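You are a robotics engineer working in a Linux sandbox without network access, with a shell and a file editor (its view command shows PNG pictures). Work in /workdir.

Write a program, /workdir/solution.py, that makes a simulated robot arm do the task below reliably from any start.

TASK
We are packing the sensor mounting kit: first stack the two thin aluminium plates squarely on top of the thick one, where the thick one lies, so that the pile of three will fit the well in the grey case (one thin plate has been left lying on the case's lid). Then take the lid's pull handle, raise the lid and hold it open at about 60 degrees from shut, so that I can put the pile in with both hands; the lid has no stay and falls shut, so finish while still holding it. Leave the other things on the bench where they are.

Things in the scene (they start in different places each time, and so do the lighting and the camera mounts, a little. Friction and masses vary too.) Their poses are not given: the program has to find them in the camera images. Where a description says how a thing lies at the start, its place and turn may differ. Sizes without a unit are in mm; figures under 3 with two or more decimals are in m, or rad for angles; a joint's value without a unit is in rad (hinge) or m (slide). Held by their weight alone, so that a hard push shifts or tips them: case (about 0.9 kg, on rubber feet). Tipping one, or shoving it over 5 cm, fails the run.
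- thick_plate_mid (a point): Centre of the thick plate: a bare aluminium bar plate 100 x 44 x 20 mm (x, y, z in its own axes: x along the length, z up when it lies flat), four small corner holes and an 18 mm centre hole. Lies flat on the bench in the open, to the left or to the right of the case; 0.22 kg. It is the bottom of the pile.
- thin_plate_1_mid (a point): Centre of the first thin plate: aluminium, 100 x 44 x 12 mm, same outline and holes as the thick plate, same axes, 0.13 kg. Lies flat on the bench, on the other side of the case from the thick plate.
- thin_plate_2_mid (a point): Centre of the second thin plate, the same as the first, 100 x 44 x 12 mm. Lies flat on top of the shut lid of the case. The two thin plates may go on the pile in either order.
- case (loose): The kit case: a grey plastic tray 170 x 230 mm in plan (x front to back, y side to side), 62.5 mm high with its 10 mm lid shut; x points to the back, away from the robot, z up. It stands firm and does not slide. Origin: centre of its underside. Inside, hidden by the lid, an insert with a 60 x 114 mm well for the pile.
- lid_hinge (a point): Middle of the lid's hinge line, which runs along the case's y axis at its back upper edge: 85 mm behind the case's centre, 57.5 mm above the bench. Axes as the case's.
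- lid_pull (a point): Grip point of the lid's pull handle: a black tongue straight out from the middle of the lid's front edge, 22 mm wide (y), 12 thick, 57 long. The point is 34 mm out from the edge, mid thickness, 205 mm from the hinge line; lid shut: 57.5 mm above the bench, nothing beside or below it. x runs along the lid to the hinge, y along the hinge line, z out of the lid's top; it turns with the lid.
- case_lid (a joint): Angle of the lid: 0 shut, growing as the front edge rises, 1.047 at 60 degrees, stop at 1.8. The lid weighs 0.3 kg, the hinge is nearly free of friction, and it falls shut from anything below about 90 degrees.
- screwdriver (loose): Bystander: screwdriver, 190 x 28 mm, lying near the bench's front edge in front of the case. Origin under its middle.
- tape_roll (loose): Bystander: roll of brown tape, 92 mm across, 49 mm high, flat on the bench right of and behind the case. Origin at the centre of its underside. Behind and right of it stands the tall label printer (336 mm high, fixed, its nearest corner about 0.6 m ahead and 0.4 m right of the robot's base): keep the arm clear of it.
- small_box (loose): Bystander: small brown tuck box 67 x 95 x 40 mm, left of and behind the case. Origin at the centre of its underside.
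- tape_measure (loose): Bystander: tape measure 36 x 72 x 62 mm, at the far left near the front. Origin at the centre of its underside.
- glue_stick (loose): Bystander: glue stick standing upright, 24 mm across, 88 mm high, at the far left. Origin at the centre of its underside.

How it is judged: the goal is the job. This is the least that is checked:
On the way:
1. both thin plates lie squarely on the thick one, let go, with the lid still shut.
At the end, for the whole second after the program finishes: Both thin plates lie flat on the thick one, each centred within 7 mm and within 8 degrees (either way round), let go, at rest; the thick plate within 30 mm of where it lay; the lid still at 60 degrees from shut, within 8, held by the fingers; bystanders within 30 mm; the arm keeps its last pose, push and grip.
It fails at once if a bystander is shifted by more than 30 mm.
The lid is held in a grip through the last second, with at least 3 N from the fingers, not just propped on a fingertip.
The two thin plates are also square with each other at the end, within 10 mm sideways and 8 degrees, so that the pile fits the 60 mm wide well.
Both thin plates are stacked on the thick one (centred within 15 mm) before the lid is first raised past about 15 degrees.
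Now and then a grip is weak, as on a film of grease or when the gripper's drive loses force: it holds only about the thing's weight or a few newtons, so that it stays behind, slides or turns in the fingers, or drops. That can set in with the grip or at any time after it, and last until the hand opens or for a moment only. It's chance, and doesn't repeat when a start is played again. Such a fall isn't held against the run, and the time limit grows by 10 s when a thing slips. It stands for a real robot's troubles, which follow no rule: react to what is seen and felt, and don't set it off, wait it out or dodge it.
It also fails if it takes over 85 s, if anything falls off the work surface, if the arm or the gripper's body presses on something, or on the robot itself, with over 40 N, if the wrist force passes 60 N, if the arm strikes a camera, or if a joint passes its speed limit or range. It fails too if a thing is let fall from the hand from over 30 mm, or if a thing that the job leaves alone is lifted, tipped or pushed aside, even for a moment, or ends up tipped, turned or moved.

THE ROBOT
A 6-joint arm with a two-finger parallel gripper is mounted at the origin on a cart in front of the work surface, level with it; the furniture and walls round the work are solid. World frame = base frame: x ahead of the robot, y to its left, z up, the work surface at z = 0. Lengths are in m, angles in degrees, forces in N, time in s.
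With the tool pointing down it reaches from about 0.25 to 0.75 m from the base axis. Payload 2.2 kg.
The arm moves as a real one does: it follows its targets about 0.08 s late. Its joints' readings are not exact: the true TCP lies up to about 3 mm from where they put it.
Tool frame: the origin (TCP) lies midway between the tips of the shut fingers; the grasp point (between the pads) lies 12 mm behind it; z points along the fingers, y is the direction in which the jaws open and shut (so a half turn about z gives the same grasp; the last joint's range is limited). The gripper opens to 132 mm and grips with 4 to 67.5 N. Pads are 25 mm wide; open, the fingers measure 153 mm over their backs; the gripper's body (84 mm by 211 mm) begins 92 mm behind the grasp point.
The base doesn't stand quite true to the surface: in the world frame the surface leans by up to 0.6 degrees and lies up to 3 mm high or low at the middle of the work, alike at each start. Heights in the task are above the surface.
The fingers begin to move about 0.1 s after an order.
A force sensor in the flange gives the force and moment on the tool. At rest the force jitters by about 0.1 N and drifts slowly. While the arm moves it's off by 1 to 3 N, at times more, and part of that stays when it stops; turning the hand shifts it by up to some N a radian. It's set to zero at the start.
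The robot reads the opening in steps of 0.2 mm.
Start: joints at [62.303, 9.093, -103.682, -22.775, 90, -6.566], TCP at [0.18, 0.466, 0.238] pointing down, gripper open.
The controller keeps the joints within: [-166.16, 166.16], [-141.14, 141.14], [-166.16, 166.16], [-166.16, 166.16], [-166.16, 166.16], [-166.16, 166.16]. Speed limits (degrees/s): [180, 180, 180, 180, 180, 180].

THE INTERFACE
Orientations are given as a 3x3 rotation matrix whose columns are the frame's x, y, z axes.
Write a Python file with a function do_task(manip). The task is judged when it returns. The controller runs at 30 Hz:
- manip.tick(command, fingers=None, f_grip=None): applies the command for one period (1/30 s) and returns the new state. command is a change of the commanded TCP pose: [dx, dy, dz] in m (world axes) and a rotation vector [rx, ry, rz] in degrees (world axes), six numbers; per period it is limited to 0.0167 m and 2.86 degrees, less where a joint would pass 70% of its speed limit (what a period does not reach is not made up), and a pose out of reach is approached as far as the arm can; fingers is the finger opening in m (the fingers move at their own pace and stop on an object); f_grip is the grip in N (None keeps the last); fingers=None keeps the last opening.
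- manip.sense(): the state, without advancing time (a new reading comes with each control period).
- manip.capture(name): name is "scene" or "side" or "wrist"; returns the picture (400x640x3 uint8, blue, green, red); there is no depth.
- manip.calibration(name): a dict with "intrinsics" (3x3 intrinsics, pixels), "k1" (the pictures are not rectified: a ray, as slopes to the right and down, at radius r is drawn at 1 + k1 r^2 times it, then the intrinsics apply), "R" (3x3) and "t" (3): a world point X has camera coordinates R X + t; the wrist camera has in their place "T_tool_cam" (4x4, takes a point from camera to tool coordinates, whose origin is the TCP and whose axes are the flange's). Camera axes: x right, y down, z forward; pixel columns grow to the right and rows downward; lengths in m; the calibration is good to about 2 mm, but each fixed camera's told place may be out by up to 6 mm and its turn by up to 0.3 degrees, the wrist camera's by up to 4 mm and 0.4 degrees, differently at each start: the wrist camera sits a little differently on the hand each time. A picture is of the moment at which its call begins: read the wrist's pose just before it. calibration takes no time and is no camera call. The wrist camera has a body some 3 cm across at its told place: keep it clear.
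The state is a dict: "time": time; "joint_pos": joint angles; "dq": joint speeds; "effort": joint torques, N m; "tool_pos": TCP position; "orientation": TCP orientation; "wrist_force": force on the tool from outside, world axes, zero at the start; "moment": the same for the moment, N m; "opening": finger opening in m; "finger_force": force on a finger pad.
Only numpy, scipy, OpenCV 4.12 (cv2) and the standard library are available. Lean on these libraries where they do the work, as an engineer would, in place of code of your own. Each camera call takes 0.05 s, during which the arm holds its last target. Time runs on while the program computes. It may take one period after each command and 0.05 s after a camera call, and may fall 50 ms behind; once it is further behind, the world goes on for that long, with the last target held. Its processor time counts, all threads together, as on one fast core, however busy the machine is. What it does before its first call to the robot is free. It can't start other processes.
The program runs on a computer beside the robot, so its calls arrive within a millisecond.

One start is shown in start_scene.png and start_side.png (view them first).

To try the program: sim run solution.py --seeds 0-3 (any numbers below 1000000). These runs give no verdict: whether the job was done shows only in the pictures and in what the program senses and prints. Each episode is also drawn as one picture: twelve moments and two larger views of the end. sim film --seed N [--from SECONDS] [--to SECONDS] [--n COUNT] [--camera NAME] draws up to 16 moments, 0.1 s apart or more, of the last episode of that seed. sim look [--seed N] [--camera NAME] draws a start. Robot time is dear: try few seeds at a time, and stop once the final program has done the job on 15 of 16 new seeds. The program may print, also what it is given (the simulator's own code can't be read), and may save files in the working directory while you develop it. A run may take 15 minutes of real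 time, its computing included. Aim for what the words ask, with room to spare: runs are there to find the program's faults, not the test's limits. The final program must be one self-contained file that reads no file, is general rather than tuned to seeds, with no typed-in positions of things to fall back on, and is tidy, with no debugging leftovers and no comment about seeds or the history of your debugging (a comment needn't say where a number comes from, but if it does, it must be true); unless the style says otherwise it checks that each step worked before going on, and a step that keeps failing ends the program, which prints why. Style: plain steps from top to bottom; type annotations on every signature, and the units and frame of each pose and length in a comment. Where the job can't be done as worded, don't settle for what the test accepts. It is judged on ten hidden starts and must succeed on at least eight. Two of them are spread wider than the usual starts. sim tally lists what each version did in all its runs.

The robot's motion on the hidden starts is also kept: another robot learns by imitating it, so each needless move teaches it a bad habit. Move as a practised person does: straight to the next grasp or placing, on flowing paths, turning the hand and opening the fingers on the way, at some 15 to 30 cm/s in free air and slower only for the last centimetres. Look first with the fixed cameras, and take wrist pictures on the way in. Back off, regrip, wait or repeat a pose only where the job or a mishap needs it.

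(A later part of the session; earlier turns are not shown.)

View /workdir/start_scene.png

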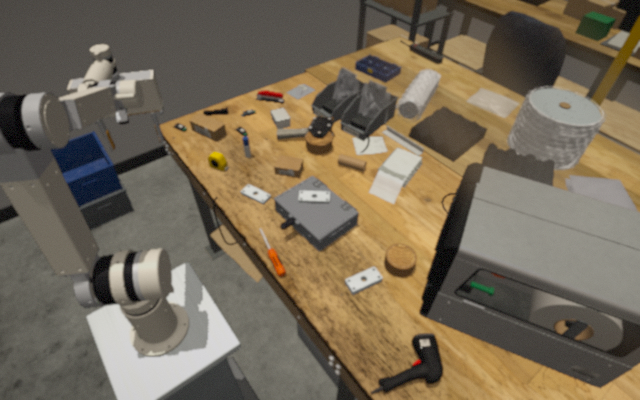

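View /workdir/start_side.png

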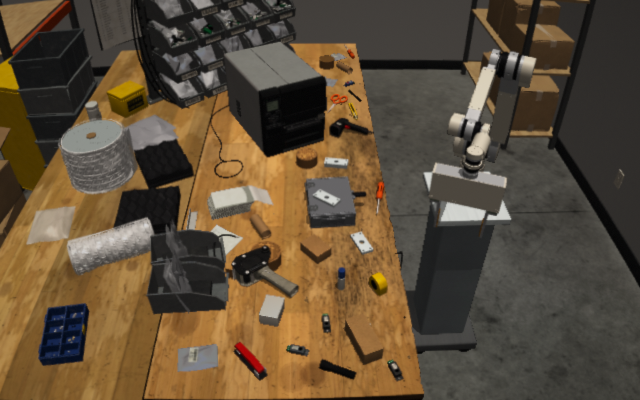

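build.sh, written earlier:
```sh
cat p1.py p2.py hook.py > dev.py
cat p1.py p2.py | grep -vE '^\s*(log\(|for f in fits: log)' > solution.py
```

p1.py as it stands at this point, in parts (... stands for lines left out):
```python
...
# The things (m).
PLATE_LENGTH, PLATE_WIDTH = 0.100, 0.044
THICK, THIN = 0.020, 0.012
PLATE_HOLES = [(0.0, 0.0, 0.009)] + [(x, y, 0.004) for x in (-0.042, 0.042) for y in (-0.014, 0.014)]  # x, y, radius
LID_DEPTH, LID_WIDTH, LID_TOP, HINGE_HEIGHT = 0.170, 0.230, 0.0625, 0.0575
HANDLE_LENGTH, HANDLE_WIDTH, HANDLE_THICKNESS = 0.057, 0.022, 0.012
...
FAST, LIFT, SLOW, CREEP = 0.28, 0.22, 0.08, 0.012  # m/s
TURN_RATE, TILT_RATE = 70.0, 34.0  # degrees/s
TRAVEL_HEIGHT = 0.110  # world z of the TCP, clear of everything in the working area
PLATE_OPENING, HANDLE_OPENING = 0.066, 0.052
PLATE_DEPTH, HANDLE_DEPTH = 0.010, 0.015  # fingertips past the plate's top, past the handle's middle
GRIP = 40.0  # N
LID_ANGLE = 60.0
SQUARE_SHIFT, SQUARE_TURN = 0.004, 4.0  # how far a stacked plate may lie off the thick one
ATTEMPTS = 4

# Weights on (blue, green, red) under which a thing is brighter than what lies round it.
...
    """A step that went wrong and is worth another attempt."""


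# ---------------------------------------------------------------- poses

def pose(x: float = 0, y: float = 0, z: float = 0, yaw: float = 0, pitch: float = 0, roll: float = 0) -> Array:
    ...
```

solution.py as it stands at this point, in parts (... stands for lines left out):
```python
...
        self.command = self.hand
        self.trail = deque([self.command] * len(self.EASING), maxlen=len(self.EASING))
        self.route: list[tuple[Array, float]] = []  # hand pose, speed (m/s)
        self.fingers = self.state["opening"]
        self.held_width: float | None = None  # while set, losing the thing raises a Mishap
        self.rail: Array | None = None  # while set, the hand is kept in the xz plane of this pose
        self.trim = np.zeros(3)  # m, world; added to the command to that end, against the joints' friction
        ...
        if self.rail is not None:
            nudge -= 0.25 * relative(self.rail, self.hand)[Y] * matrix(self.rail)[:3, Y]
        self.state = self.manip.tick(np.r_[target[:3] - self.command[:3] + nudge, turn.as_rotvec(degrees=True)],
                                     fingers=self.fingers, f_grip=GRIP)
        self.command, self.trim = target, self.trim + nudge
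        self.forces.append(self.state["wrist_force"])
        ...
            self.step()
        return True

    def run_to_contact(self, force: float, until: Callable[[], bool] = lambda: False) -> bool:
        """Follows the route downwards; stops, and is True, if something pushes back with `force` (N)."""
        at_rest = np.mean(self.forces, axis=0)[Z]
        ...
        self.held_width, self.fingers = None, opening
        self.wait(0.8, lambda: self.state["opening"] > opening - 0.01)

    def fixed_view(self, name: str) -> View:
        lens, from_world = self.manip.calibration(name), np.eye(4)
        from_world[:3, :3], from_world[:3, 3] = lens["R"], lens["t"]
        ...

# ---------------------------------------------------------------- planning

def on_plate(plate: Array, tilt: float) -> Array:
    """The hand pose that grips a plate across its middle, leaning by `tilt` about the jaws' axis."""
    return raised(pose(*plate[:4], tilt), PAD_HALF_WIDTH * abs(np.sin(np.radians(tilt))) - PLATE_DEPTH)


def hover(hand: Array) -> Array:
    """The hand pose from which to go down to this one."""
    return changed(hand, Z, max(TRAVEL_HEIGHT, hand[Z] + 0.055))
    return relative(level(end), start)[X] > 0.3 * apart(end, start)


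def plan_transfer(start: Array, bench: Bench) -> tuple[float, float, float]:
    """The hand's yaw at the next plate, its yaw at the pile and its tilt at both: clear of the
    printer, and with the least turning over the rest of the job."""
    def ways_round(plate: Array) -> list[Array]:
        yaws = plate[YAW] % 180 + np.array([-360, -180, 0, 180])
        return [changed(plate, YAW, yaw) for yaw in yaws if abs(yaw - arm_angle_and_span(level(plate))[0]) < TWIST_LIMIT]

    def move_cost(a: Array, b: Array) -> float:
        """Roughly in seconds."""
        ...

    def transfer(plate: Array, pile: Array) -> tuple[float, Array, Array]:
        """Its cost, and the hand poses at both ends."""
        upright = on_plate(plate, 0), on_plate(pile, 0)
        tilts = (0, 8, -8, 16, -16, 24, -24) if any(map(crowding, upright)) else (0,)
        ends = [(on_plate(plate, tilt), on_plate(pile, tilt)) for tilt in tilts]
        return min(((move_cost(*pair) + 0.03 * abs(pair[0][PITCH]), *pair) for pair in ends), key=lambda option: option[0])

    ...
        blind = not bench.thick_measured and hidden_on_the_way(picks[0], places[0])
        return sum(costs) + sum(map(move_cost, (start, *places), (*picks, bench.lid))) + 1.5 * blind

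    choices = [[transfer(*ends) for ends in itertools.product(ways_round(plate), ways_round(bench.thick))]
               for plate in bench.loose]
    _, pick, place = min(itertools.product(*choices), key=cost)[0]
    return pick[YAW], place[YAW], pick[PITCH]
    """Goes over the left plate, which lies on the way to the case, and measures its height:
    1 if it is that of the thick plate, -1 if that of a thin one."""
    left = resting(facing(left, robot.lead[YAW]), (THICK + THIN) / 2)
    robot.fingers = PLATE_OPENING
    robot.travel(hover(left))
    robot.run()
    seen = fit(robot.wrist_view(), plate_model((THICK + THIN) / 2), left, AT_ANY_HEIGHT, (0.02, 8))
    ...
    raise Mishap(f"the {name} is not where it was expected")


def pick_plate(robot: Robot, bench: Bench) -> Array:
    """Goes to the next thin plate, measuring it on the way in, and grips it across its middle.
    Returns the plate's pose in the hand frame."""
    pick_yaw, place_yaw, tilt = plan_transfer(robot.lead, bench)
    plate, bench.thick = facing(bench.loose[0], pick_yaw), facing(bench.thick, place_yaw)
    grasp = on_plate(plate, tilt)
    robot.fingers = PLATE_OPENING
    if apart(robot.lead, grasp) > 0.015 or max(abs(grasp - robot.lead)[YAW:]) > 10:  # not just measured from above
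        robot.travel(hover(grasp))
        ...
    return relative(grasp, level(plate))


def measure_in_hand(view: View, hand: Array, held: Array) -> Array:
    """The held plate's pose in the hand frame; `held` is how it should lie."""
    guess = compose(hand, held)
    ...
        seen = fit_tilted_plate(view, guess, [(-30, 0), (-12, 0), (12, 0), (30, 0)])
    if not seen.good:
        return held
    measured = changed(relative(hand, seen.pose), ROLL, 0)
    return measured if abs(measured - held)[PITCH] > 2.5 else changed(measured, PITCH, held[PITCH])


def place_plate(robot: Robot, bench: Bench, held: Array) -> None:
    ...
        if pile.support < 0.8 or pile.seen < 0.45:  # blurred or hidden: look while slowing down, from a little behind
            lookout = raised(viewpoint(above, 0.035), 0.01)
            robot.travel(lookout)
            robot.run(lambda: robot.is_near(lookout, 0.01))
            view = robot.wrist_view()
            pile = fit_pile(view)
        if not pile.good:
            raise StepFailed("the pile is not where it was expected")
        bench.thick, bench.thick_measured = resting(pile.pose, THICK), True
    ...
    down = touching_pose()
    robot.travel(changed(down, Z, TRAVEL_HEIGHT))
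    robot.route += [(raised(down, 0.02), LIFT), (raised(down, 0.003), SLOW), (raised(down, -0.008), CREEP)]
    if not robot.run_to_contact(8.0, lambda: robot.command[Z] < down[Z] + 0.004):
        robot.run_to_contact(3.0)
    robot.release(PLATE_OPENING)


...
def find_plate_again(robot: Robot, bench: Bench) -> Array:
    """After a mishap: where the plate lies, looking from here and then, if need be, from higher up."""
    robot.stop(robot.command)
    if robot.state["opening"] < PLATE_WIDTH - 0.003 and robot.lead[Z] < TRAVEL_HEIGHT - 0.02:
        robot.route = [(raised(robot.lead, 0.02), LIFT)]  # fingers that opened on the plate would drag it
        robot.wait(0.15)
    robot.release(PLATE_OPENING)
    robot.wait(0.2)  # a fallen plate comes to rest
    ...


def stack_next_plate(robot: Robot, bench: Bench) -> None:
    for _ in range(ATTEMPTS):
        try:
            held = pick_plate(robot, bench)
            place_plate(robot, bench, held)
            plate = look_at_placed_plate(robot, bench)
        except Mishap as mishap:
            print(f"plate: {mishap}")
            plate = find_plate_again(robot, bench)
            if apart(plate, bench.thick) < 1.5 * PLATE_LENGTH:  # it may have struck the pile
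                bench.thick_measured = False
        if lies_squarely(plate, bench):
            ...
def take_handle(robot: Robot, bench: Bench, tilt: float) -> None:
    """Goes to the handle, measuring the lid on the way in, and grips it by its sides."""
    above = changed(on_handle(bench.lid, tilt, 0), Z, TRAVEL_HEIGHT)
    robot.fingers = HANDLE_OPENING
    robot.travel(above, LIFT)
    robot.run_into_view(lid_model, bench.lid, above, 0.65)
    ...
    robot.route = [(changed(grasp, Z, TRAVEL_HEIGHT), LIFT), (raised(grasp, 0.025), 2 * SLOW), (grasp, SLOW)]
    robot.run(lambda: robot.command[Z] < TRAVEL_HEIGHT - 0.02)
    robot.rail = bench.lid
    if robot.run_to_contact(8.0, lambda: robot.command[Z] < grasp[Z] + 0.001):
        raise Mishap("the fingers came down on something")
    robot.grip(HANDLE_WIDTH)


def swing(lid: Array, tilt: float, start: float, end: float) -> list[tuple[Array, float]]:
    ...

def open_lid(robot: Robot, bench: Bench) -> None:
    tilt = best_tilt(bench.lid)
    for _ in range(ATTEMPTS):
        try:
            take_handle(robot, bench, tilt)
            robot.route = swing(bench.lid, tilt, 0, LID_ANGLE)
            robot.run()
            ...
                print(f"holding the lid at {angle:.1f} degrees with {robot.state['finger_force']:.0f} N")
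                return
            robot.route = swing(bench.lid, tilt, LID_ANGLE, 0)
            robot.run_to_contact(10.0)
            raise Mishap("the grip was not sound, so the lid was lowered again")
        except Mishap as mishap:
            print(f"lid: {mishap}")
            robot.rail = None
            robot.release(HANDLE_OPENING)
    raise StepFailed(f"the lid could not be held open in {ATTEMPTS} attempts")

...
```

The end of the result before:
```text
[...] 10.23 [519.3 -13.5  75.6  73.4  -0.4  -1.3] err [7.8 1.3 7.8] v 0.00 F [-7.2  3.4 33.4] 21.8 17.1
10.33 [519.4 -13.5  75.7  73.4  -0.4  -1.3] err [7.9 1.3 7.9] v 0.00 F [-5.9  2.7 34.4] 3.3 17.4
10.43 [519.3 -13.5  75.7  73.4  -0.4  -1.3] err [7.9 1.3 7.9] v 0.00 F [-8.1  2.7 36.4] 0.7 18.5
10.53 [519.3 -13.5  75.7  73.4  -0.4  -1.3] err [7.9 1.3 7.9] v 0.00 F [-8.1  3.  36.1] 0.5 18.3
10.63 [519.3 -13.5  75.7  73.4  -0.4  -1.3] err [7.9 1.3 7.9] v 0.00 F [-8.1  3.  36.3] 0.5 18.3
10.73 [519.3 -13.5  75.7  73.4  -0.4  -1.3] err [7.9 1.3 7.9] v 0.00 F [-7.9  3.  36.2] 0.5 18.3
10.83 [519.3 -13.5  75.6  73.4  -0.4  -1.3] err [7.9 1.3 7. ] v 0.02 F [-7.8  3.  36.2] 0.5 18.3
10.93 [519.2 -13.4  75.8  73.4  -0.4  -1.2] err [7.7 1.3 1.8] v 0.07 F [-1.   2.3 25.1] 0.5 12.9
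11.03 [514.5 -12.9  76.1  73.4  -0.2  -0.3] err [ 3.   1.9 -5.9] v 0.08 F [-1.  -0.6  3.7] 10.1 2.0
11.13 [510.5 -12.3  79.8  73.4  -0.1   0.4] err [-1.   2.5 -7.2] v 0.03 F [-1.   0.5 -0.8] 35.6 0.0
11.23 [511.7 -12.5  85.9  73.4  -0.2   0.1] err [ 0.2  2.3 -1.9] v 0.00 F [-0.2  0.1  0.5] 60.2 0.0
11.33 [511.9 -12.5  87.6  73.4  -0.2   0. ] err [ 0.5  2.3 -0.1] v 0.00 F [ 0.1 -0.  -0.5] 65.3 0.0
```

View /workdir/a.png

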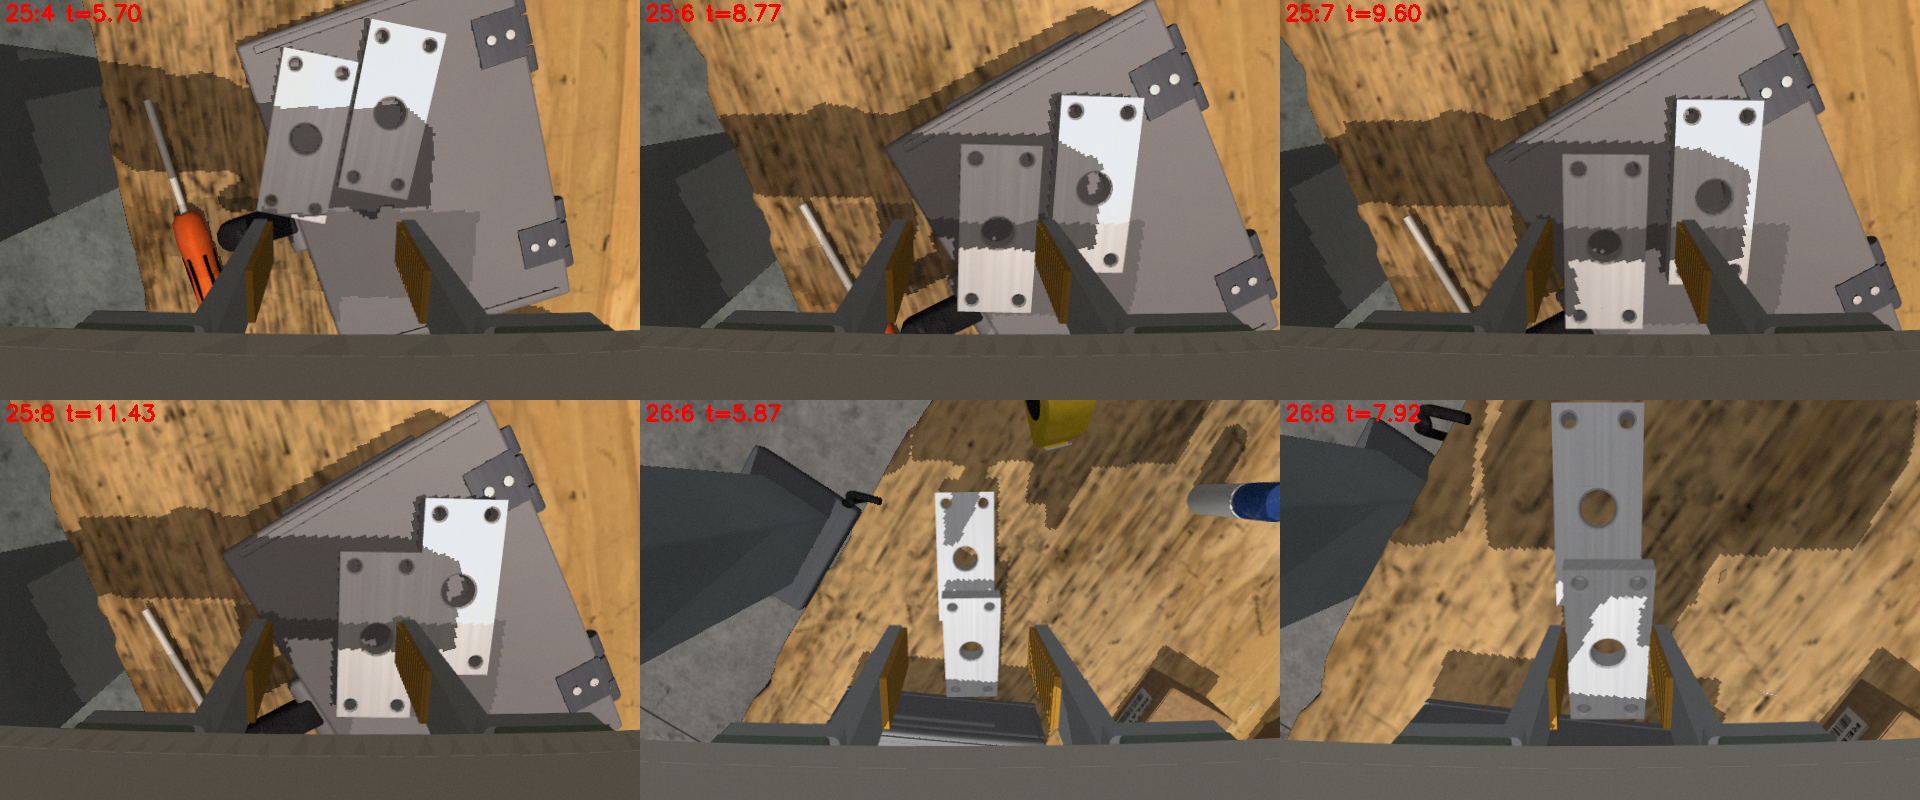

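```bash
cd /workdir; python3 - <<'E'
s=open('p1.py').read()
s=s.replace("[(0.0, 0.0, 0.009)] + [(x, y, 0.004)","[(0.0, 0.0, 0.0093)] + [(x, y, 0.0042)")
s=s.replace("PLATE_OPENING, HANDLE_OPENING = 0.066, 0.052","PLATE_PLAY, HANDLE_PLAY = 0.022, 0.030  # how much wider than the thing the fingers open")
s=s.replace('''# ---------------------------------------------------------------- poses''','''class Blocked(Mishap):
    """The fingers came down on something beside the thing they were to grip."""


# ---------------------------------------------------------------- poses''')
open('p1.py','w').write(s)
s=open('p2.py').read()
def rep(a,b,n=1):
    global s
    assert s.count(a)>=1,a
    s=s.replace(a,b)
rep('''        self.fingers = self.state["opening"]
''','''        self.opening = self.state["opening"]  # m, of the fingers when they are not shut
        self.shut = False
''')
rep("fingers=self.fingers, f_grip=GRIP)","fingers=0.0 if self.shut else self.opening, f_grip=GRIP)")
a=s.index("    def run_to_contact"); b=s.index("    def wait(")
s=s[:a]+'''    def feeler(self, force: float) -> Callable[[], bool]:
        """A test for something pushing the hand up with `force` (N) more than now; it stops the hand there."""
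        at_rest = np.mean(self.forces, axis=0)[Z]

        def touching() -> bool:
            if self.state["wrist_force"][Z] - at_rest < force:
                return False
            self.stop(changed(self.command, Z, self.hand[Z]))
            return True

        return touching

'''+s[b:]
a=s.index("    def grip("); b=s.index("    def fixed_view")
s=s[:a]+'''    def descend_and_grip(self, width: float) -> None:
        """Follows the route down to its end, shuts the fingers on a thing of this width (m) and checks the grip."""
        touching, bottom = self.feeler(8.0), self.route[-1][0][Z]

        def check_free() -> bool:
            if touching() and self.hand[Z] > bottom + 0.006:
                raise Blocked("the fingers came down on something")
            return True

        self.run(lambda: check_free() and self.command[Z] < bottom + 0.001)
        self.shut = True
        self.wait(0.8, lambda: check_free() and self.state["finger_force"] > 0.8 * GRIP)
        if abs(self.state["opening"] - width) > 0.003 or self.state["finger_force"] < 0.5 * GRIP:
            raise Mishap(f"no firm grip: {1000 * self.state['opening']:.0f} mm, {self.state['finger_force']:.0f} N")
        self.held_width = width

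    def release(self) -> None:
        """Opens the fingers and waits until they are most of the way there."""
        self.held_width, self.shut = None, False
        self.wait(0.8, lambda: self.state["opening"] > self.opening - 0.01)

'''+s[b:]
a=s.index("def on_plate"); b=s.index("def hover(")
s=s[:a]+'''def on_plate(plate: Array, turn: float, tilt: float) -> Array:
    """The hand pose that grips a plate by its sides (turn 0) or its ends (turn 90), leaning by `tilt`
    about the jaws' axis."""
    depth = PLATE_DEPTH - PAD_HALF_WIDTH * abs(np.sin(np.radians(tilt)))
    return pose(plate[X], plate[Y], plate[Z] - depth, plate[YAW] + turn, tilt)


def grip_width(turn: float) -> float:
    return PLATE_LENGTH if turn else PLATE_WIDTH


def obstruction(bench: Bench, turn: float) -> float:
    """How much (0 and up) of the fingers' room round the next plate is taken by the case and the other plates."""
    hand, top = on_plate(bench.loose[0], turn, 0), LID_TOP - HINGE_HEIGHT
    reach = (grip_width(turn) + PLATE_PLAY) / 2 + np.array([0, 0.005, 0.011])
    tips = apply(matrix(hand), np.array([(x, y, 0) for x in (-0.013, 0, 0.013) for y in (*reach, *-reach)]))
    solids = [(level(p), PLATE_LENGTH / 2, PLATE_WIDTH / 2) for p in (bench.pile_top, *bench.loose[1:])]
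    solids += [(compose(bench.lid, pose(x=-LID_DEPTH / 2, z=top)), LID_DEPTH / 2, LID_WIDTH / 2),
               (compose(bench.lid, pose(x=-LID_DEPTH, z=top)), HANDLE_LENGTH, HANDLE_WIDTH / 2)]  # top's centre, half sizes
    share = 0.0
    for centre, half_x, half_y in solids:
        x, y, z = apply(np.linalg.inv(matrix(centre)), tips).T
        share += np.mean((abs(x) < half_x) & (abs(y) < half_y) & (z < -0.003))
    return share


'''+s[b:]
rep('''def plan_transfer(start: Array, bench: Bench) -> tuple[float, float, float]:
    """The hand's yaw at the next plate, its yaw at the pile and its tilt at both: clear of the
    printer, and with the least turning over the rest of the job."""
    def ways_round(plate: Array) -> list[Array]:
        yaws = plate[YAW] % 180 + np.array([-360, -180, 0, 180])
        return [changed(plate, YAW, yaw) for yaw in yaws if abs(yaw - arm_angle_and_span(level(plate))[0]) < TWIST_LIMIT]
''','''def plan_transfer(start: Array, bench: Bench, next_turn: float) -> tuple[float, float, float]:
    """The hand's yaw at the next plate, its yaw at the pile and its tilt at both: clear of the
    printer, and with the least turning over the rest of the job."""
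    def ways_round(plate: Array, turn: float) -> list[Array]:
        yaws = (plate[YAW] + turn) % 180 + np.array([-360, -180, 0, 180])
        ahead = arm_angle_and_span(level(plate))[0]
        return [changed(plate, YAW, yaw) for yaw in yaws if abs(yaw - ahead) < TWIST_LIMIT]
''')
rep("on_plate(plate, 0), on_plate(pile, 0)","on_plate(plate, 0, 0), on_plate(pile, 0, 0)")
rep("(on_plate(plate, tilt), on_plate(pile, tilt))","(on_plate(plate, 0, tilt), on_plate(pile, 0, tilt))")
rep('''product(ways_round(plate), ways_round(bench.thick))]
               for plate in bench.loose]''','''product(ways_round(plate, turn), ways_round(bench.thick, turn))]
               for plate, turn in zip(bench.loose, (next_turn, 0))]''')
rep('''    robot.fingers = PLATE_OPENING
    robot.travel(hover(left))''','''    robot.opening = PLATE_WIDTH + PLATE_PLAY
    robot.travel(hover(left))''')
a=s.index("def pick_plate"); b=s.index("def measure_in_hand")
s=s[:a]+'''def pick_plate(robot: Robot, bench: Bench, turn: float) -> Array:
    """Goes to the next thin plate, measuring it on the way in, and grips it across its middle.
    Returns the plate's pose in the hand frame."""
    pick_yaw, place_yaw, tilt = plan_transfer(robot.lead, bench, turn)
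    log("plan", round(pick_yaw), round(place_yaw), tilt, turn)
    plate, bench.thick = facing(bench.loose[0], pick_yaw - turn), facing(bench.thick, place_yaw - turn)
    grasp = on_plate(plate, turn, tilt)
    robot.opening = grip_width(turn) + PLATE_PLAY
    if apart(robot.lead, grasp) > 0.015 or max(abs(grasp - robot.lead)[YAW:]) > 10:  # unless just seen from above
        robot.travel(hover(grasp))
        robot.run_into_view(plate_model(THIN), plate, hover(grasp), 0.8)
        bench.loose[0] = plate = measure_on_the_way(robot, plate_model(THIN), plate, "plate")
        grasp = on_plate(plate, turn, tilt)
        robot.route = [(hover(grasp), FAST)]
    robot.route += [(changed(grasp, Z, min(robot.lead[Z], grasp[Z] + 0.02)), LIFT), (grasp, SLOW)]
    robot.descend_and_grip(grip_width(turn))
    return relative(grasp, level(plate))


'''+s[b:]
rep('''    measured = changed(relative(hand, seen.pose), ROLL, 0)
    return measured if abs(measured - held)[PITCH] > 2.5 else changed(measured, PITCH, held[PITCH])
''','''    measured = relative(hand, seen.pose)
    if max(abs(measured - held)[PITCH:]) < 2.5:  # a tilt this small is the measurement's noise
        measured[PITCH:] = held[PITCH:]
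    return measured
''')
rep('''            robot.run(lambda: robot.is_near(lookout, 0.01))
            view = robot.wrist_view()
            pile = fit_pile(view)
''','''            for distance in (0.006, 0.0):
                robot.run(lambda: robot.is_near(lookout, distance))
                view = robot.wrist_view()
                pile = fit_pile(view)
                if pile.support > 0.65:
                    break
''')
rep('''    if not robot.run_to_contact(8.0, lambda: robot.command[Z] < down[Z] + 0.004):
        robot.run_to_contact(3.0)
''','''    bump = robot.feeler(8.0)
    robot.run(lambda: bump() or robot.command[Z] < down[Z] + 0.004)
    robot.run(robot.feeler(3.0))
''')
rep("robot.release(PLATE_OPENING)","robot.release()"); rep("robot.release(HANDLE_OPENING)","robot.release()")
rep('''    if robot.state["opening"] < PLATE_WIDTH - 0.003 and robot.lead[Z] < TRAVEL_HEIGHT - 0.02:
        robot.route = [(raised(robot.lead, 0.02), LIFT)]  # fingers that opened on the plate would drag it
''','''    between_fingers = abs(robot.state["opening"] + PLATE_PLAY - robot.opening) < 0.003
    if not between_fingers and robot.lead[Z] < TRAVEL_HEIGHT - 0.02:
        robot.route = [(raised(robot.lead, 0.02), LIFT)]  # fingers that opened on top of a thing would drag it
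''')
rep('''    for _ in range(ATTEMPTS):
        try:
            held = pick_plate(robot, bench)
''','''    blocked = None  # the turn at which the fingers last came down on something
    for _ in range(ATTEMPTS):
        turn = min((turn for turn in (0, 90) if turn != blocked), key=lambda turn: obstruction(bench, turn))
        try:
            held = pick_plate(robot, bench, turn)
''')
rep('''            print(f"plate: {mishap}")
''','''            print(f"plate: {mishap}")
            blocked = turn if isinstance(mishap, Blocked) else None
''')
rep("robot.fingers = HANDLE_OPENING","robot.opening = HANDLE_WIDTH + HANDLE_PLAY")
rep('''    if robot.run_to_contact(8.0, lambda: robot.command[Z] < grasp[Z] + 0.001):
        raise Mishap("the fingers came down on something")
    robot.grip(HANDLE_WIDTH)
''','''    robot.descend_and_grip(HANDLE_WIDTH)
''')
rep("robot.run_to_contact(10.0)","robot.run(robot.feeler(10.0))")
rep('''        touching, bottom = self.feeler(8.0), self.route[-1][0][Z]
''','''        touching, bottom = self.feeler(8.0), (self.route[-1][0] if self.route else self.lead)[Z]
''')
open('p2.py','w').write(s)
E
sed -i 's/ATTEMPTS = 4/ATTEMPTS = 5/' p1.py
sh build.sh; (cat dev.py; echo "PLANS=[{1:1.3,4:0.6}]"; cat inj.py) > devi.py; sim run devi.py --seeds 31 | grep -v picture; (cat dev.py; echo "PLANS=[{2:1.0},{2:1.8},{1:0.9},{2:2.4},{1:1.6}]"; cat inj.py) > devi.py; sim run devi.py --seeds 32-35 | grep -v picture
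```

```text
seed 31: ran (25.4 s, 1.6 s of it while the program computed)
  peaks (forces smoothed over 0.04 s; joint_speed as a share of its limit): {'wrist_N': 36.47, 'joint_speed': 0.43}
  printed:
    0.47 survey [647.7 -31.4 59.9 13.3 0.0 0.0] [595.8 189.7 12.0 96.9 0.0 -0.0] [547.0 -5.2 74.5 74.3 -0.0 -0.0] [435.0 -284.0 20.0 72.8 0.0 -0.0] -0.8005024354301873
    0.47 plan 97 73 0.0 0
    inject {1: 1.3, 4: 0.6}
    2.45 plate [601.1 195.3 13.0 97.7 0.0 -0.0] sup 0.91 seen 0.85 [5.3 5.6 0.0 0.8 0.0 -0.0]
    plate: it slipped out of the fingers
    5.87   behind [601.1 195.3 13.0 97.7 0.0 -0.0] sup 0.00 seen 0.00
    6.39   cand [496.5 -7.7 45.9 73.6 0.1 -1.1] sup 0.36 seen 1.00
    6.39   cand [551.5 -3.4 56.8 74.1 18.6 -4.2] sup 0.56 seen 1.00
    6.39   cand [499.4 -11.3 77.8 73.7 0.8 -0.2] sup 0.89 seen 0.99
    6.39   cand [550.8 0.3 76.7 75.4 0.5 -4.1] sup 0.92 seen 1.00
    the plate is not squarely on the pile; taking it again
    6.39 plan -16 -17 0.0 90
    6.44 plate [499.4 -11.3 77.8 -106.3 -0.8 0.2] sup 0.88 seen 1.00 [-0.0 -0.0 -0.0 -0.0 0.0 0.0]
    9.79 pile [441.6 -274.7 22.5 -107.5 -0.0 -0.0] sup 0.94 seen 1.00 [6.6 9.3 0.0 -0.3 -0.0 -0.0]
    9.79 held [469.0 -131.8 115.4 -106.2 -0.5 -0.3] sup 0.84 seen 0.88 [-0.9 0.0 7.6 -89.9 -0.5 -0.0]
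    11.06 contact [0.9 0.9 1.2 0.1 -0.2 -0.1]
    11.31 stacked [442.6 -274.4 35.2 -107.5 -0.0 0.0] sup 0.76 seen 1.00 [-0.6 0.9 0.7 0.0 -0.0 0.0]
    11.31 plan 74 72 0.0 0
    13.12 plate [550.9 0.2 76.2 75.4 -0.0 0.0] sup 0.73 seen 1.00 [4.0 5.5 0.0 1.1 -0.0 0.0]
    plate: the fingers came down on something
    14.07   behind [551.2 0.2 77.1 75.5 0.1 -0.0] sup 0.59 seen 1.00
    14.60   cand [654.0 -64.2 12.7 105.4 -5.7 5.5] sup 0.37 seen 0.48
    14.60   cand [552.9 -6.4 75.8 165.3 1.0 15.5] sup 0.59 seen 0.94
    the plate is not squarely on the pile; taking it again
    14.60 plan 75 -18 0.0 90
    16.84 held [493.9 -161.4 128.8 -68.3 -2.2 -1.3] sup 0.71 seen 0.84 [8.5 0.1 21.2 -88.6 -2.6 -1.1]
    18.38 contact [0.8 0.2 -1.1 0.0 -0.2 -0.1]
    18.62 stacked [444.5 -275.2 37.8 -110.4 -0.0 0.1] sup 0.55 seen 0.95 [-0.4 3.0 -8.7 -2.8 -0.0 0.1]
    the plate is not squarely on the pile; taking it again
    18.62 plan -20 -18 0.0 90
    18.97 held [440.8 -276.3 26.0 -110.4 -1.2 -12.6] sup 0.70 seen 0.90 [9.8 -1.5 3.7 -90.8 -3.5 -13.0]
    plate: it slipped out of the fingers
    20.52   behind [440.6 -273.6 24.3 -107.7 -0.0 0.0] sup 0.99 seen 1.00
    the plate is not squarely on the pile; taking it again
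    20.52 plan -108 -108 0.0 0
    20.57 plate [440.6 -273.6 24.3 -107.7 -0.0 -0.0] sup 0.99 seen 1.00 [0.0 -0.0 -0.0 -0.0 -0.0 -0.0]
    23.02 pile [441.6 -274.7 34.5 -107.5 0.0 0.0] sup 0.00 seen 0.00 [0.0 0.0 0.0 0.0 0.0 0.0]
    24.00 pile [457.5 -282.8 34.5 -103.7 -0.0 0.0] sup 0.13 seen 0.55 [15.9 -8.0 0.0 3.9 -0.0 0.0]
    24.05 pile [464.5 -282.9 34.5 -113.6 0.0 0.0] sup 0.18 seen 0.63 [22.9 -8.2 0.0 -6.0 0.0 0.0]
    stopped: the pile is not where it was expected
    saved 27
1 run
seed 32: ran (34.13 s, 2.77 s of it while the program computed)
  peaks (forces smoothed over 0.04 s; joint_speed as a share of its limit): {'wrist_N': 39.44, 'joint_speed': 0.53}
  printed:
    0.58 survey [634.1 -78.5 60.1 2.9 0.0 0.0] [460.2 347.0 12.0 49.0 -0.0 0.0] [564.8 -66.2 74.5 133.7 0.0 -0.0] [513.7 -316.6 20.0 90.2 -0.0 0.0] -0.8325508844461811
    0.58 plan 49 -90 0.0 0
    inject {1: 1.6}
    1.93 plate [463.8 347.6 11.5 49.7 0.0 -0.0] sup 0.75 seen 0.91 [3.6 0.6 0.0 0.7 0.0 -0.0]
    plate: it slipped out of the fingers
    5.70   behind [463.8 347.6 11.5 49.7 0.0 -0.0] sup 0.00 seen 0.04
    6.21   cand [483.6 52.8 12.0 4.8 1.3 1.8] sup 0.66 seen 0.84
    6.21   cand [574.2 -71.2 13.5 134.8 0.3 -1.5] sup 0.43 seen 0.82
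    6.21   cand [560.5 -69.2 36.6 134.8 0.5 1.9] sup 0.35 seen 0.93
    6.21   cand [568.6 -67.7 77.9 134.9 1.3 1.7] sup 0.98 seen 0.74
    the plate is not squarely on the pile; taking it again
    6.21 plan -85 0 0.0 90
    6.62 plate [484.4 53.7 12.0 -175.8 -1.3 -1.8] sup 0.66 seen 1.00 [0.8 0.9 0.0 -0.6 -0.0 -0.0]
    9.91 pile [518.9 -328.1 23.1 -89.2 -0.0 -0.0] sup 0.52 seen 0.92 [5.2 -11.5 0.0 0.6 -0.0 -0.0]
    10.59 pile [515.5 -324.5 23.1 -89.4 -0.0 -0.0] sup 0.82 seen 1.00 [1.8 -7.9 0.0 0.4 -0.0 -0.0]
    10.59 held [481.7 -309.7 129.1 -90.3 0.1 -0.1] sup 0.86 seen 0.88 [2.0 0.1 9.5 -90.0 0.2 -0.0]
    11.82 contact [0.5 -0.2 0.7 -0.0 -0.2 -0.1]
    12.07 stacked [516.4 -324.8 35.5 -89.5 -0.1 0.0] sup 0.74 seen 1.00 [0.4 0.9 0.3 -0.1 -0.1 0.0]
    12.07 plan -46 -89 -8.0 0
    13.56 plate [568.9 -64.2 76.6 -45.9 0.0 -0.0] sup 0.42 seen 0.89 [4.1 2.0 -0.0 0.4 0.0 -0.0]
    13.84 plate [568.2 -67.5 76.7 -45.2 0.0 -0.0] sup 0.64 seen 1.00 [3.4 -1.3 0.0 1.1 0.0 -0.0]
    plate: the fingers came down on something
    14.82   behind [567.1 -68.2 77.3 -45.2 0.0 0.0] sup 0.69 seen 1.00
    15.36   cand [567.2 -68.3 77.2 134.8 -0.3 -0.5] sup 0.61 seen 1.00
    the plate is not squarely on the pile; taking it again
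    15.36 plan 45 1 0.0 90
    15.41 plate [568.0 -68.4 77.2 -45.2 0.3 0.5] sup 0.65 seen 1.00 [0.8 -0.2 -0.0 -0.0 -0.0 -0.0]
    18.71 held [537.7 -207.1 117.9 -69.3 -1.2 -0.9] sup 0.44 seen 0.88 [-0.6 0.1 7.5 -89.7 -1.3 -1.0]
    20.44 contact [0.2 0.4 -6.5 -0.0 -0.1 -0.0]
    20.69 stacked [515.2 -324.1 35.7 -89.5 -0.0 0.0] sup 0.53 seen 1.00 [-0.4 -0.3 -11.4 -0.1 -0.0 0.0]
    the plate is not squarely on the pile; taking it again
    20.69 plan 0 1 0.0 90
    21.32 held [515.3 -323.6 35.6 -89.4 -0.6 0.3] sup 0.48 seen 0.87 [-0.0 0.2 9.2 -89.8 -0.6 0.2]
    23.32 contact [0.2 0.4 -6.6 -0.0 -0.1 -0.0]
    23.57 stacked [516.1 -327.4 49.1 -89.4 -0.0 -0.0] sup 0.31 seen 0.95 [2.9 0.5 2.0 -0.0 -0.0 -0.0]
    plate: it is not to be seen on the pile
    23.96   behind [515.5 -323.9 36.7 -89.4 -0.1 -0.0] sup 0.52 seen 1.00
    24.53   cand [512.2 -156.2 42.5 -2.3 -7.7 4.4] sup 0.51 seen 0.73
    24.53   cand [540.1 -194.6 79.1 181.1 3.8 -7.4] sup 0.39 seen 0.69
    24.53   cand [482.7 -190.1 77.3 175.6 10.5 -8.0] sup 0.39 seen 0.35
    25.52   behind [515.7 -323.9 36.2 -89.3 -0.0 -0.1] sup 0.73 seen 1.00
    the plate is not squarely on the pile; taking it again
    25.52 plan -89 -89 -8.0 0
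    26.43 plate [516.7 -324.7 36.2 -90.3 -0.0 -0.1] sup 0.69 seen 0.98 [0.9 -0.8 0.0 -1.0 0.0 0.0]
    plate: the fingers came down on something
    27.92   behind [515.0 -323.5 35.7 -89.3 0.1 -0.0] sup 0.63 seen 1.00
    28.43   cand [515.0 -323.6 34.7 90.7 -1.6 -0.5] sup 0.66 seen 1.00
    28.43   cand [515.0 -323.6 34.8 90.7 -1.5 -0.5] sup 0.66 seen 1.00
    28.43   cand [602.4 -443.7 48.9 155.2 -1.9 0.0] sup 0.40 seen 0.82
    29.38   behind [516.5 -324.2 37.3 -89.3 -0.0 -0.1] sup 0.71 seen 1.00
    the plate is not squarely on the pile; taking it again
    29.38 plan 1 1 0.0 90
    30.30 plate [516.4 -324.4 37.3 -88.6 -0.0 -0.1] sup 0.64 seen 1.00 [-0.1 -0.2 -0.0 0.8 -0.0 -0.0]
    32.68 pile [516.3 -325.5 35.2 -90.1 -0.0 -0.0] sup 0.33 seen 1.00 [0.8 -1.0 -0.0 -0.7 -0.0 -0.0]
    32.77 pile [516.6 -322.2 35.1 -89.6 0.0 -0.0] sup 0.30 seen 1.00 [1.1 2.3 -0.0 -0.2 0.0 -0.0]
    stopped: the pile is not where it was expected
    saved 31
seed 33: ran (29.27 s, 1.48 s of it while the program computed)
  peaks (forces smoothed over 0.04 s; joint_speed as a share of its limit): {'wrist_N': 8.34, 'joint_speed': 0.55}
  printed:
    0.54 survey [696.7 169.3 59.2 15.8 0.0 0.0] [440.1 338.0 12.0 65.3 -0.0 -0.0] [604.1 170.0 74.5 119.2 0.0 -0.0] [427.1 -365.7 20.0 112.8 0.0 -0.0] -0.7499666975900898
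    0.54 plan 65 -67 0.0 0
    inject {2: 2.4}
    1.88 plate [442.7 339.2 11.4 66.1 0.0 -0.0] sup 0.69 seen 0.88 [2.6 1.1 0.0 0.8 0.0 -0.0]
    5.83 pile [432.3 -371.1 22.9 -66.6 -0.0 -0.0] sup 0.57 seen 0.82 [5.1 -5.4 0.0 0.6 -0.0 -0.0]
    6.44 pile [432.8 -368.8 22.9 -65.4 -0.0 0.0] sup 0.98 seen 0.51 [5.7 -3.2 0.0 1.8 -0.0 0.0]
    6.44 held [412.9 -327.5 129.1 -66.5 0.1 0.1] sup 0.79 seen 0.75 [-1.9 0.1 8.8 -0.2 0.2 -0.0]
    7.74 contact [0.8 0.0 0.3 0.0 -0.2 0.0]
    7.99 stacked [433.9 -369.2 35.3 -65.4 -0.1 0.0] sup 0.84 seen 0.90 [0.7 0.8 0.3 0.1 -0.1 0.0]
    7.99 plan -61 -65 0.0 0
    10.57 plate [607.6 172.0 75.7 -60.0 -0.0 0.0] sup 0.74 seen 0.80 [3.5 2.1 0.0 0.8 -0.0 0.0]
    13.78 held [466.7 -263.5 119.6 -63.7 -0.4 -0.1] sup 0.85 seen 0.78 [1.0 0.0 8.6 0.1 -0.3 0.0]
    plate: it slipped out of the fingers
    15.03   behind [607.6 172.0 75.7 -60.0 -0.0 0.0] sup 0.00 seen 0.00
    15.51   cand [428.5 -341.4 7.4 115.2 -6.2 1.7] sup 0.41 seen 1.00
    15.51   cand [432.7 -358.7 40.4 114.9 -5.4 -0.5] sup 0.70 seen 1.00
    15.51   cand [432.8 -362.3 64.9 114.7 -7.0 9.5] sup 0.57 seen 1.00
    the plate is not squarely on the pile; taking it again
    15.51 plan -65 -65 0.0 0
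    plate: no firm grip: 0 mm, 0 N
    17.66   behind [433.0 -361.6 61.0 114.6 -6.9 9.3] sup 0.56 seen 1.00
    18.12   cand [433.7 -354.4 10.2 114.8 -5.8 0.1] sup 0.50 seen 1.00
    18.12   cand [400.8 -321.8 12.4 25.0 0.0 -4.3] sup 0.42 seen 0.73
    18.12   cand [432.7 -359.1 41.8 114.7 -4.4 -0.1] sup 0.74 seen 1.00
    18.12   cand [436.1 -367.7 67.8 114.4 -4.5 -2.9] sup 0.43 seen 1.00
    the plate is not squarely on the pile; taking it again
    18.12 plan -65 -65 0.0 0
    19.04 pile [432.2 -366.5 34.9 -65.0 -0.0 -0.0] sup 0.60 seen 0.34 [-0.7 2.4 -0.0 0.4 -0.0 -0.0]
    19.89 pile [436.4 -364.5 34.9 -64.4 -0.0 0.0] sup 0.98 seen 0.37 [3.5 4.4 0.0 1.0 -0.0 0.0]
    19.89 held [421.1 -340.2 131.3 -65.5 0.1 -0.0] sup 0.81 seen 0.75 [0.7 0.0 13.1 -0.1 0.3 -0.0]
    21.16 contact [0.7 0.3 -0.3 0.0 -0.2 0.0]
    21.41 stacked [437.5 -364.5 46.9 -64.4 -0.0 0.0] sup 0.72 seen 0.89 [0.5 1.0 0.0 0.0 -0.0 0.0]
    both thin plates are stacked
    24.09 shut lid [699.0 173.2 59.2 16.5 -0.1 -0.0] sup 0.71 seen 0.70 [2.2 3.9 -0.0 0.7 -0.1 -0.0]
    27.94 open [697.2 173.4 60.4 17.0 59.7 -0.1] sup 0.79 seen 0.54 [-1.7 0.3 1.3 0.5 59.7 -0.1]
    holding the lid at 59.5 degrees with 40 N
    saved 30
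seed 34: ran (26.24 s, 0.81 s of it while the program computed)
  peaks (forces smoothed over 0.04 s; joint_speed as a share of its limit): {'wrist_N': 7.21, 'joint_speed': 0.53}
  printed:
    0.54 survey [690.2 2.4 60.0 1.8 0.0 0.0] [379.3 362.7 20.0 59.0 -0.0 -0.0] [602.9 -13.6 74.5 77.4 -0.0 -0.0] [413.6 -256.2 12.0 81.6 -0.0 -0.0] 0.3523794399528559
    inject {1: 0.9}
    1.86 left [386.5 365.1 20.2 59.0 0.1 -0.0] sup 0.94 seen 1.00 [7.2 2.4 5.2 -0.0 0.1 -0.0]
    1.86 plan 77 59 0.0 0
    3.58 plate [609.6 -11.1 76.6 78.7 0.0 -0.0] sup 0.96 seen 0.76 [6.8 2.5 0.0 1.2 0.0 -0.0]
    plate: it slipped out of the fingers
    6.36   behind [609.6 -11.1 76.6 78.7 0.0 -0.0] sup 0.00 seen 0.06
    6.78   cand [491.6 164.5 13.9 80.1 -0.0 -0.2] sup 0.98 seen 0.93
    6.78   cand [491.6 164.5 13.9 80.1 -0.0 -0.2] sup 0.98 seen 0.93
    6.78   cand [597.3 70.8 36.4 5.1 -4.6 -7.9] sup 0.42 seen 0.72
    6.78   cand [585.4 91.8 69.6 1.8 0.5 -10.5] sup 0.42 seen 0.66
    the plate is not squarely on the pile; taking it again
    6.78 plan 80 59 0.0 0
    6.83 plate [491.6 164.5 13.9 80.1 -0.0 -0.2] sup 0.98 seen 0.95 [-0.0 -0.0 -0.0 -0.0 -0.0 -0.0]
    9.24 pile [385.6 364.1 19.0 59.0 0.0 0.0] sup 0.98 seen 0.76 [6.2 1.4 0.0 0.0 0.0 0.0]
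    9.24 held [455.9 225.2 116.0 72.4 0.2 0.1] sup 0.89 seen 0.86 [-1.6 0.1 7.5 -0.0 0.2 -0.0]
    10.57 contact [1.1 0.1 1.2 -0.1 -0.2 -0.0]
    10.82 stacked [386.8 364.7 32.2 59.0 0.0 -0.0] sup 0.83 seen 1.00 [1.2 -0.7 1.2 -0.0 0.0 -0.0]
    10.82 plan 82 59 0.0 0
    13.61 plate [423.7 -253.7 14.3 82.1 0.0 -0.0] sup 1.00 seen 1.00 [10.0 2.5 0.0 0.4 0.0 -0.0]
    17.43 held [390.9 251.9 119.6 63.3 0.4 0.0] sup 0.87 seen 0.85 [1.2 0.1 9.2 0.2 0.5 -0.0]
    18.59 contact [0.0 1.3 1.0 0.1 -0.2 -0.0]
    18.84 stacked [386.1 365.8 44.4 59.1 0.0 -0.0] sup 0.84 seen 1.00 [1.8 0.4 1.4 0.0 0.0 -0.0]
    both thin plates are stacked
    21.02 shut lid [697.2 6.0 60.0 2.2 -0.0 -0.0] sup 0.84 seen 0.66 [7.1 3.6 0.0 0.4 -0.0 -0.0]
    24.91 open [696.1 6.0 61.5 2.3 59.4 -0.1] sup 0.81 seen 0.54 [-1.1 0.0 1.4 0.1 59.4 -0.1]
    holding the lid at 59.3 degrees with 40 N
    saved 29
seed 35: ran (28.02 s, 1.15 s of it while the program computed)
  peaks (forces smoothed over 0.04 s; joint_speed as a share of its limit): {'wrist_N': 6.94, 'joint_speed': 0.48}
  printed:
    0.65 survey [639.2 -78.4 60.1 2.6 0.0 0.0] [524.8 385.4 20.0 61.7 -0.0 -0.0] [537.5 -98.0 74.5 44.3 -0.0 0.0] [497.4 -364.2 12.0 156.8 0.0 -0.0] 0.5324184412929762
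    0.65 plan 44 62 0.0 0
    inject {1: 1.6}
    3.27 plate [541.6 -93.8 76.6 44.4 0.0 -0.0] sup 0.79 seen 0.83 [4.0 4.3 0.0 0.0 0.0 -0.0]
    5.88 pile [526.1 392.4 19.7 62.8 -0.0 0.0] sup 0.95 seen 0.65 [1.3 7.0 0.0 1.1 -0.0 0.0]
    5.88 held [528.9 231.1 120.5 56.0 0.1 -0.0] sup 0.88 seen 0.86 [0.6 0.2 9.3 -0.0 0.3 -0.0]
    plate: it slipped out of the fingers
    6.73   behind [541.6 -93.8 76.6 44.4 0.0 -0.0] sup 0.00 seen 0.00
    7.20   cand [531.7 287.0 12.4 57.2 0.1 -1.7] sup 0.93 seen 1.00
    7.20   cand [526.8 392.5 21.3 62.9 0.6 0.8] sup 0.99 seen 1.00
    7.20   cand [536.6 352.2 25.4 149.6 7.4 -11.0] sup 0.36 seen 1.00
    7.20   cand [526.8 392.5 21.3 62.9 0.6 0.8] sup 0.99 seen 1.00
    7.20   cand [532.7 290.3 30.3 56.3 20.9 0.4] sup 0.54 seen 0.92
    7.20   cand [543.1 309.1 67.9 57.6 -9.3 -2.1] sup 0.46 seen 0.92
    the plate is not squarely on the pile; taking it again
    7.20 plan 57 63 0.0 0
    7.30 plate [531.7 287.0 12.4 57.2 0.1 -1.7] sup 0.93 seen 1.00 [-0.0 -0.0 0.0 0.0 0.0 0.0]
    8.65 pile [526.1 391.9 19.7 62.8 0.0 0.0] sup 0.90 seen 0.75 [0.0 -0.5 0.0 -0.0 0.0 0.0]
    8.65 held [532.6 285.7 12.6 57.1 0.1 -0.1] sup 0.91 seen 0.86 [-0.5 0.2 8.7 0.0 0.3 -0.0]
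    10.68 contact [1.0 0.6 0.5 0.0 -0.2 -0.1]
    10.93 stacked [527.3 392.7 32.2 62.8 0.0 -0.0] sup 0.83 seen 1.00 [1.3 -0.7 0.6 0.0 0.0 -0.0]
    10.93 plan -23 63 -8.0 0
    14.22 plate [502.9 -361.3 15.3 -22.8 0.0 -0.0] sup 0.98 seen 0.88 [5.6 2.9 0.0 0.4 0.0 -0.0]
    18.47 held [520.6 275.7 118.0 49.7 0.5 -0.1] sup 0.91 seen 0.78 [-0.0 0.1 7.1 0.1 8.5 0.0]
    19.70 contact [0.8 0.4 0.2 -0.0 -0.2 -0.1]
    19.95 stacked [527.2 392.5 44.6 62.7 -0.0 -0.0] sup 0.93 seen 0.92 [1.0 -0.6 0.9 -0.1 -0.0 -0.0]
    both thin plates are stacked
    22.67 shut lid [643.0 -73.2 60.1 3.2 -0.0 -0.0] sup 0.86 seen 0.69 [3.8 5.2 0.0 0.6 -0.0 -0.0]
    26.55 open [643.4 -73.2 60.9 3.4 59.6 0.1] sup 0.83 seen 0.51 [0.3 0.1 0.7 0.2 59.6 0.1]
    holding the lid at 59.8 degrees with 40 N
    saved 28
4 run
```

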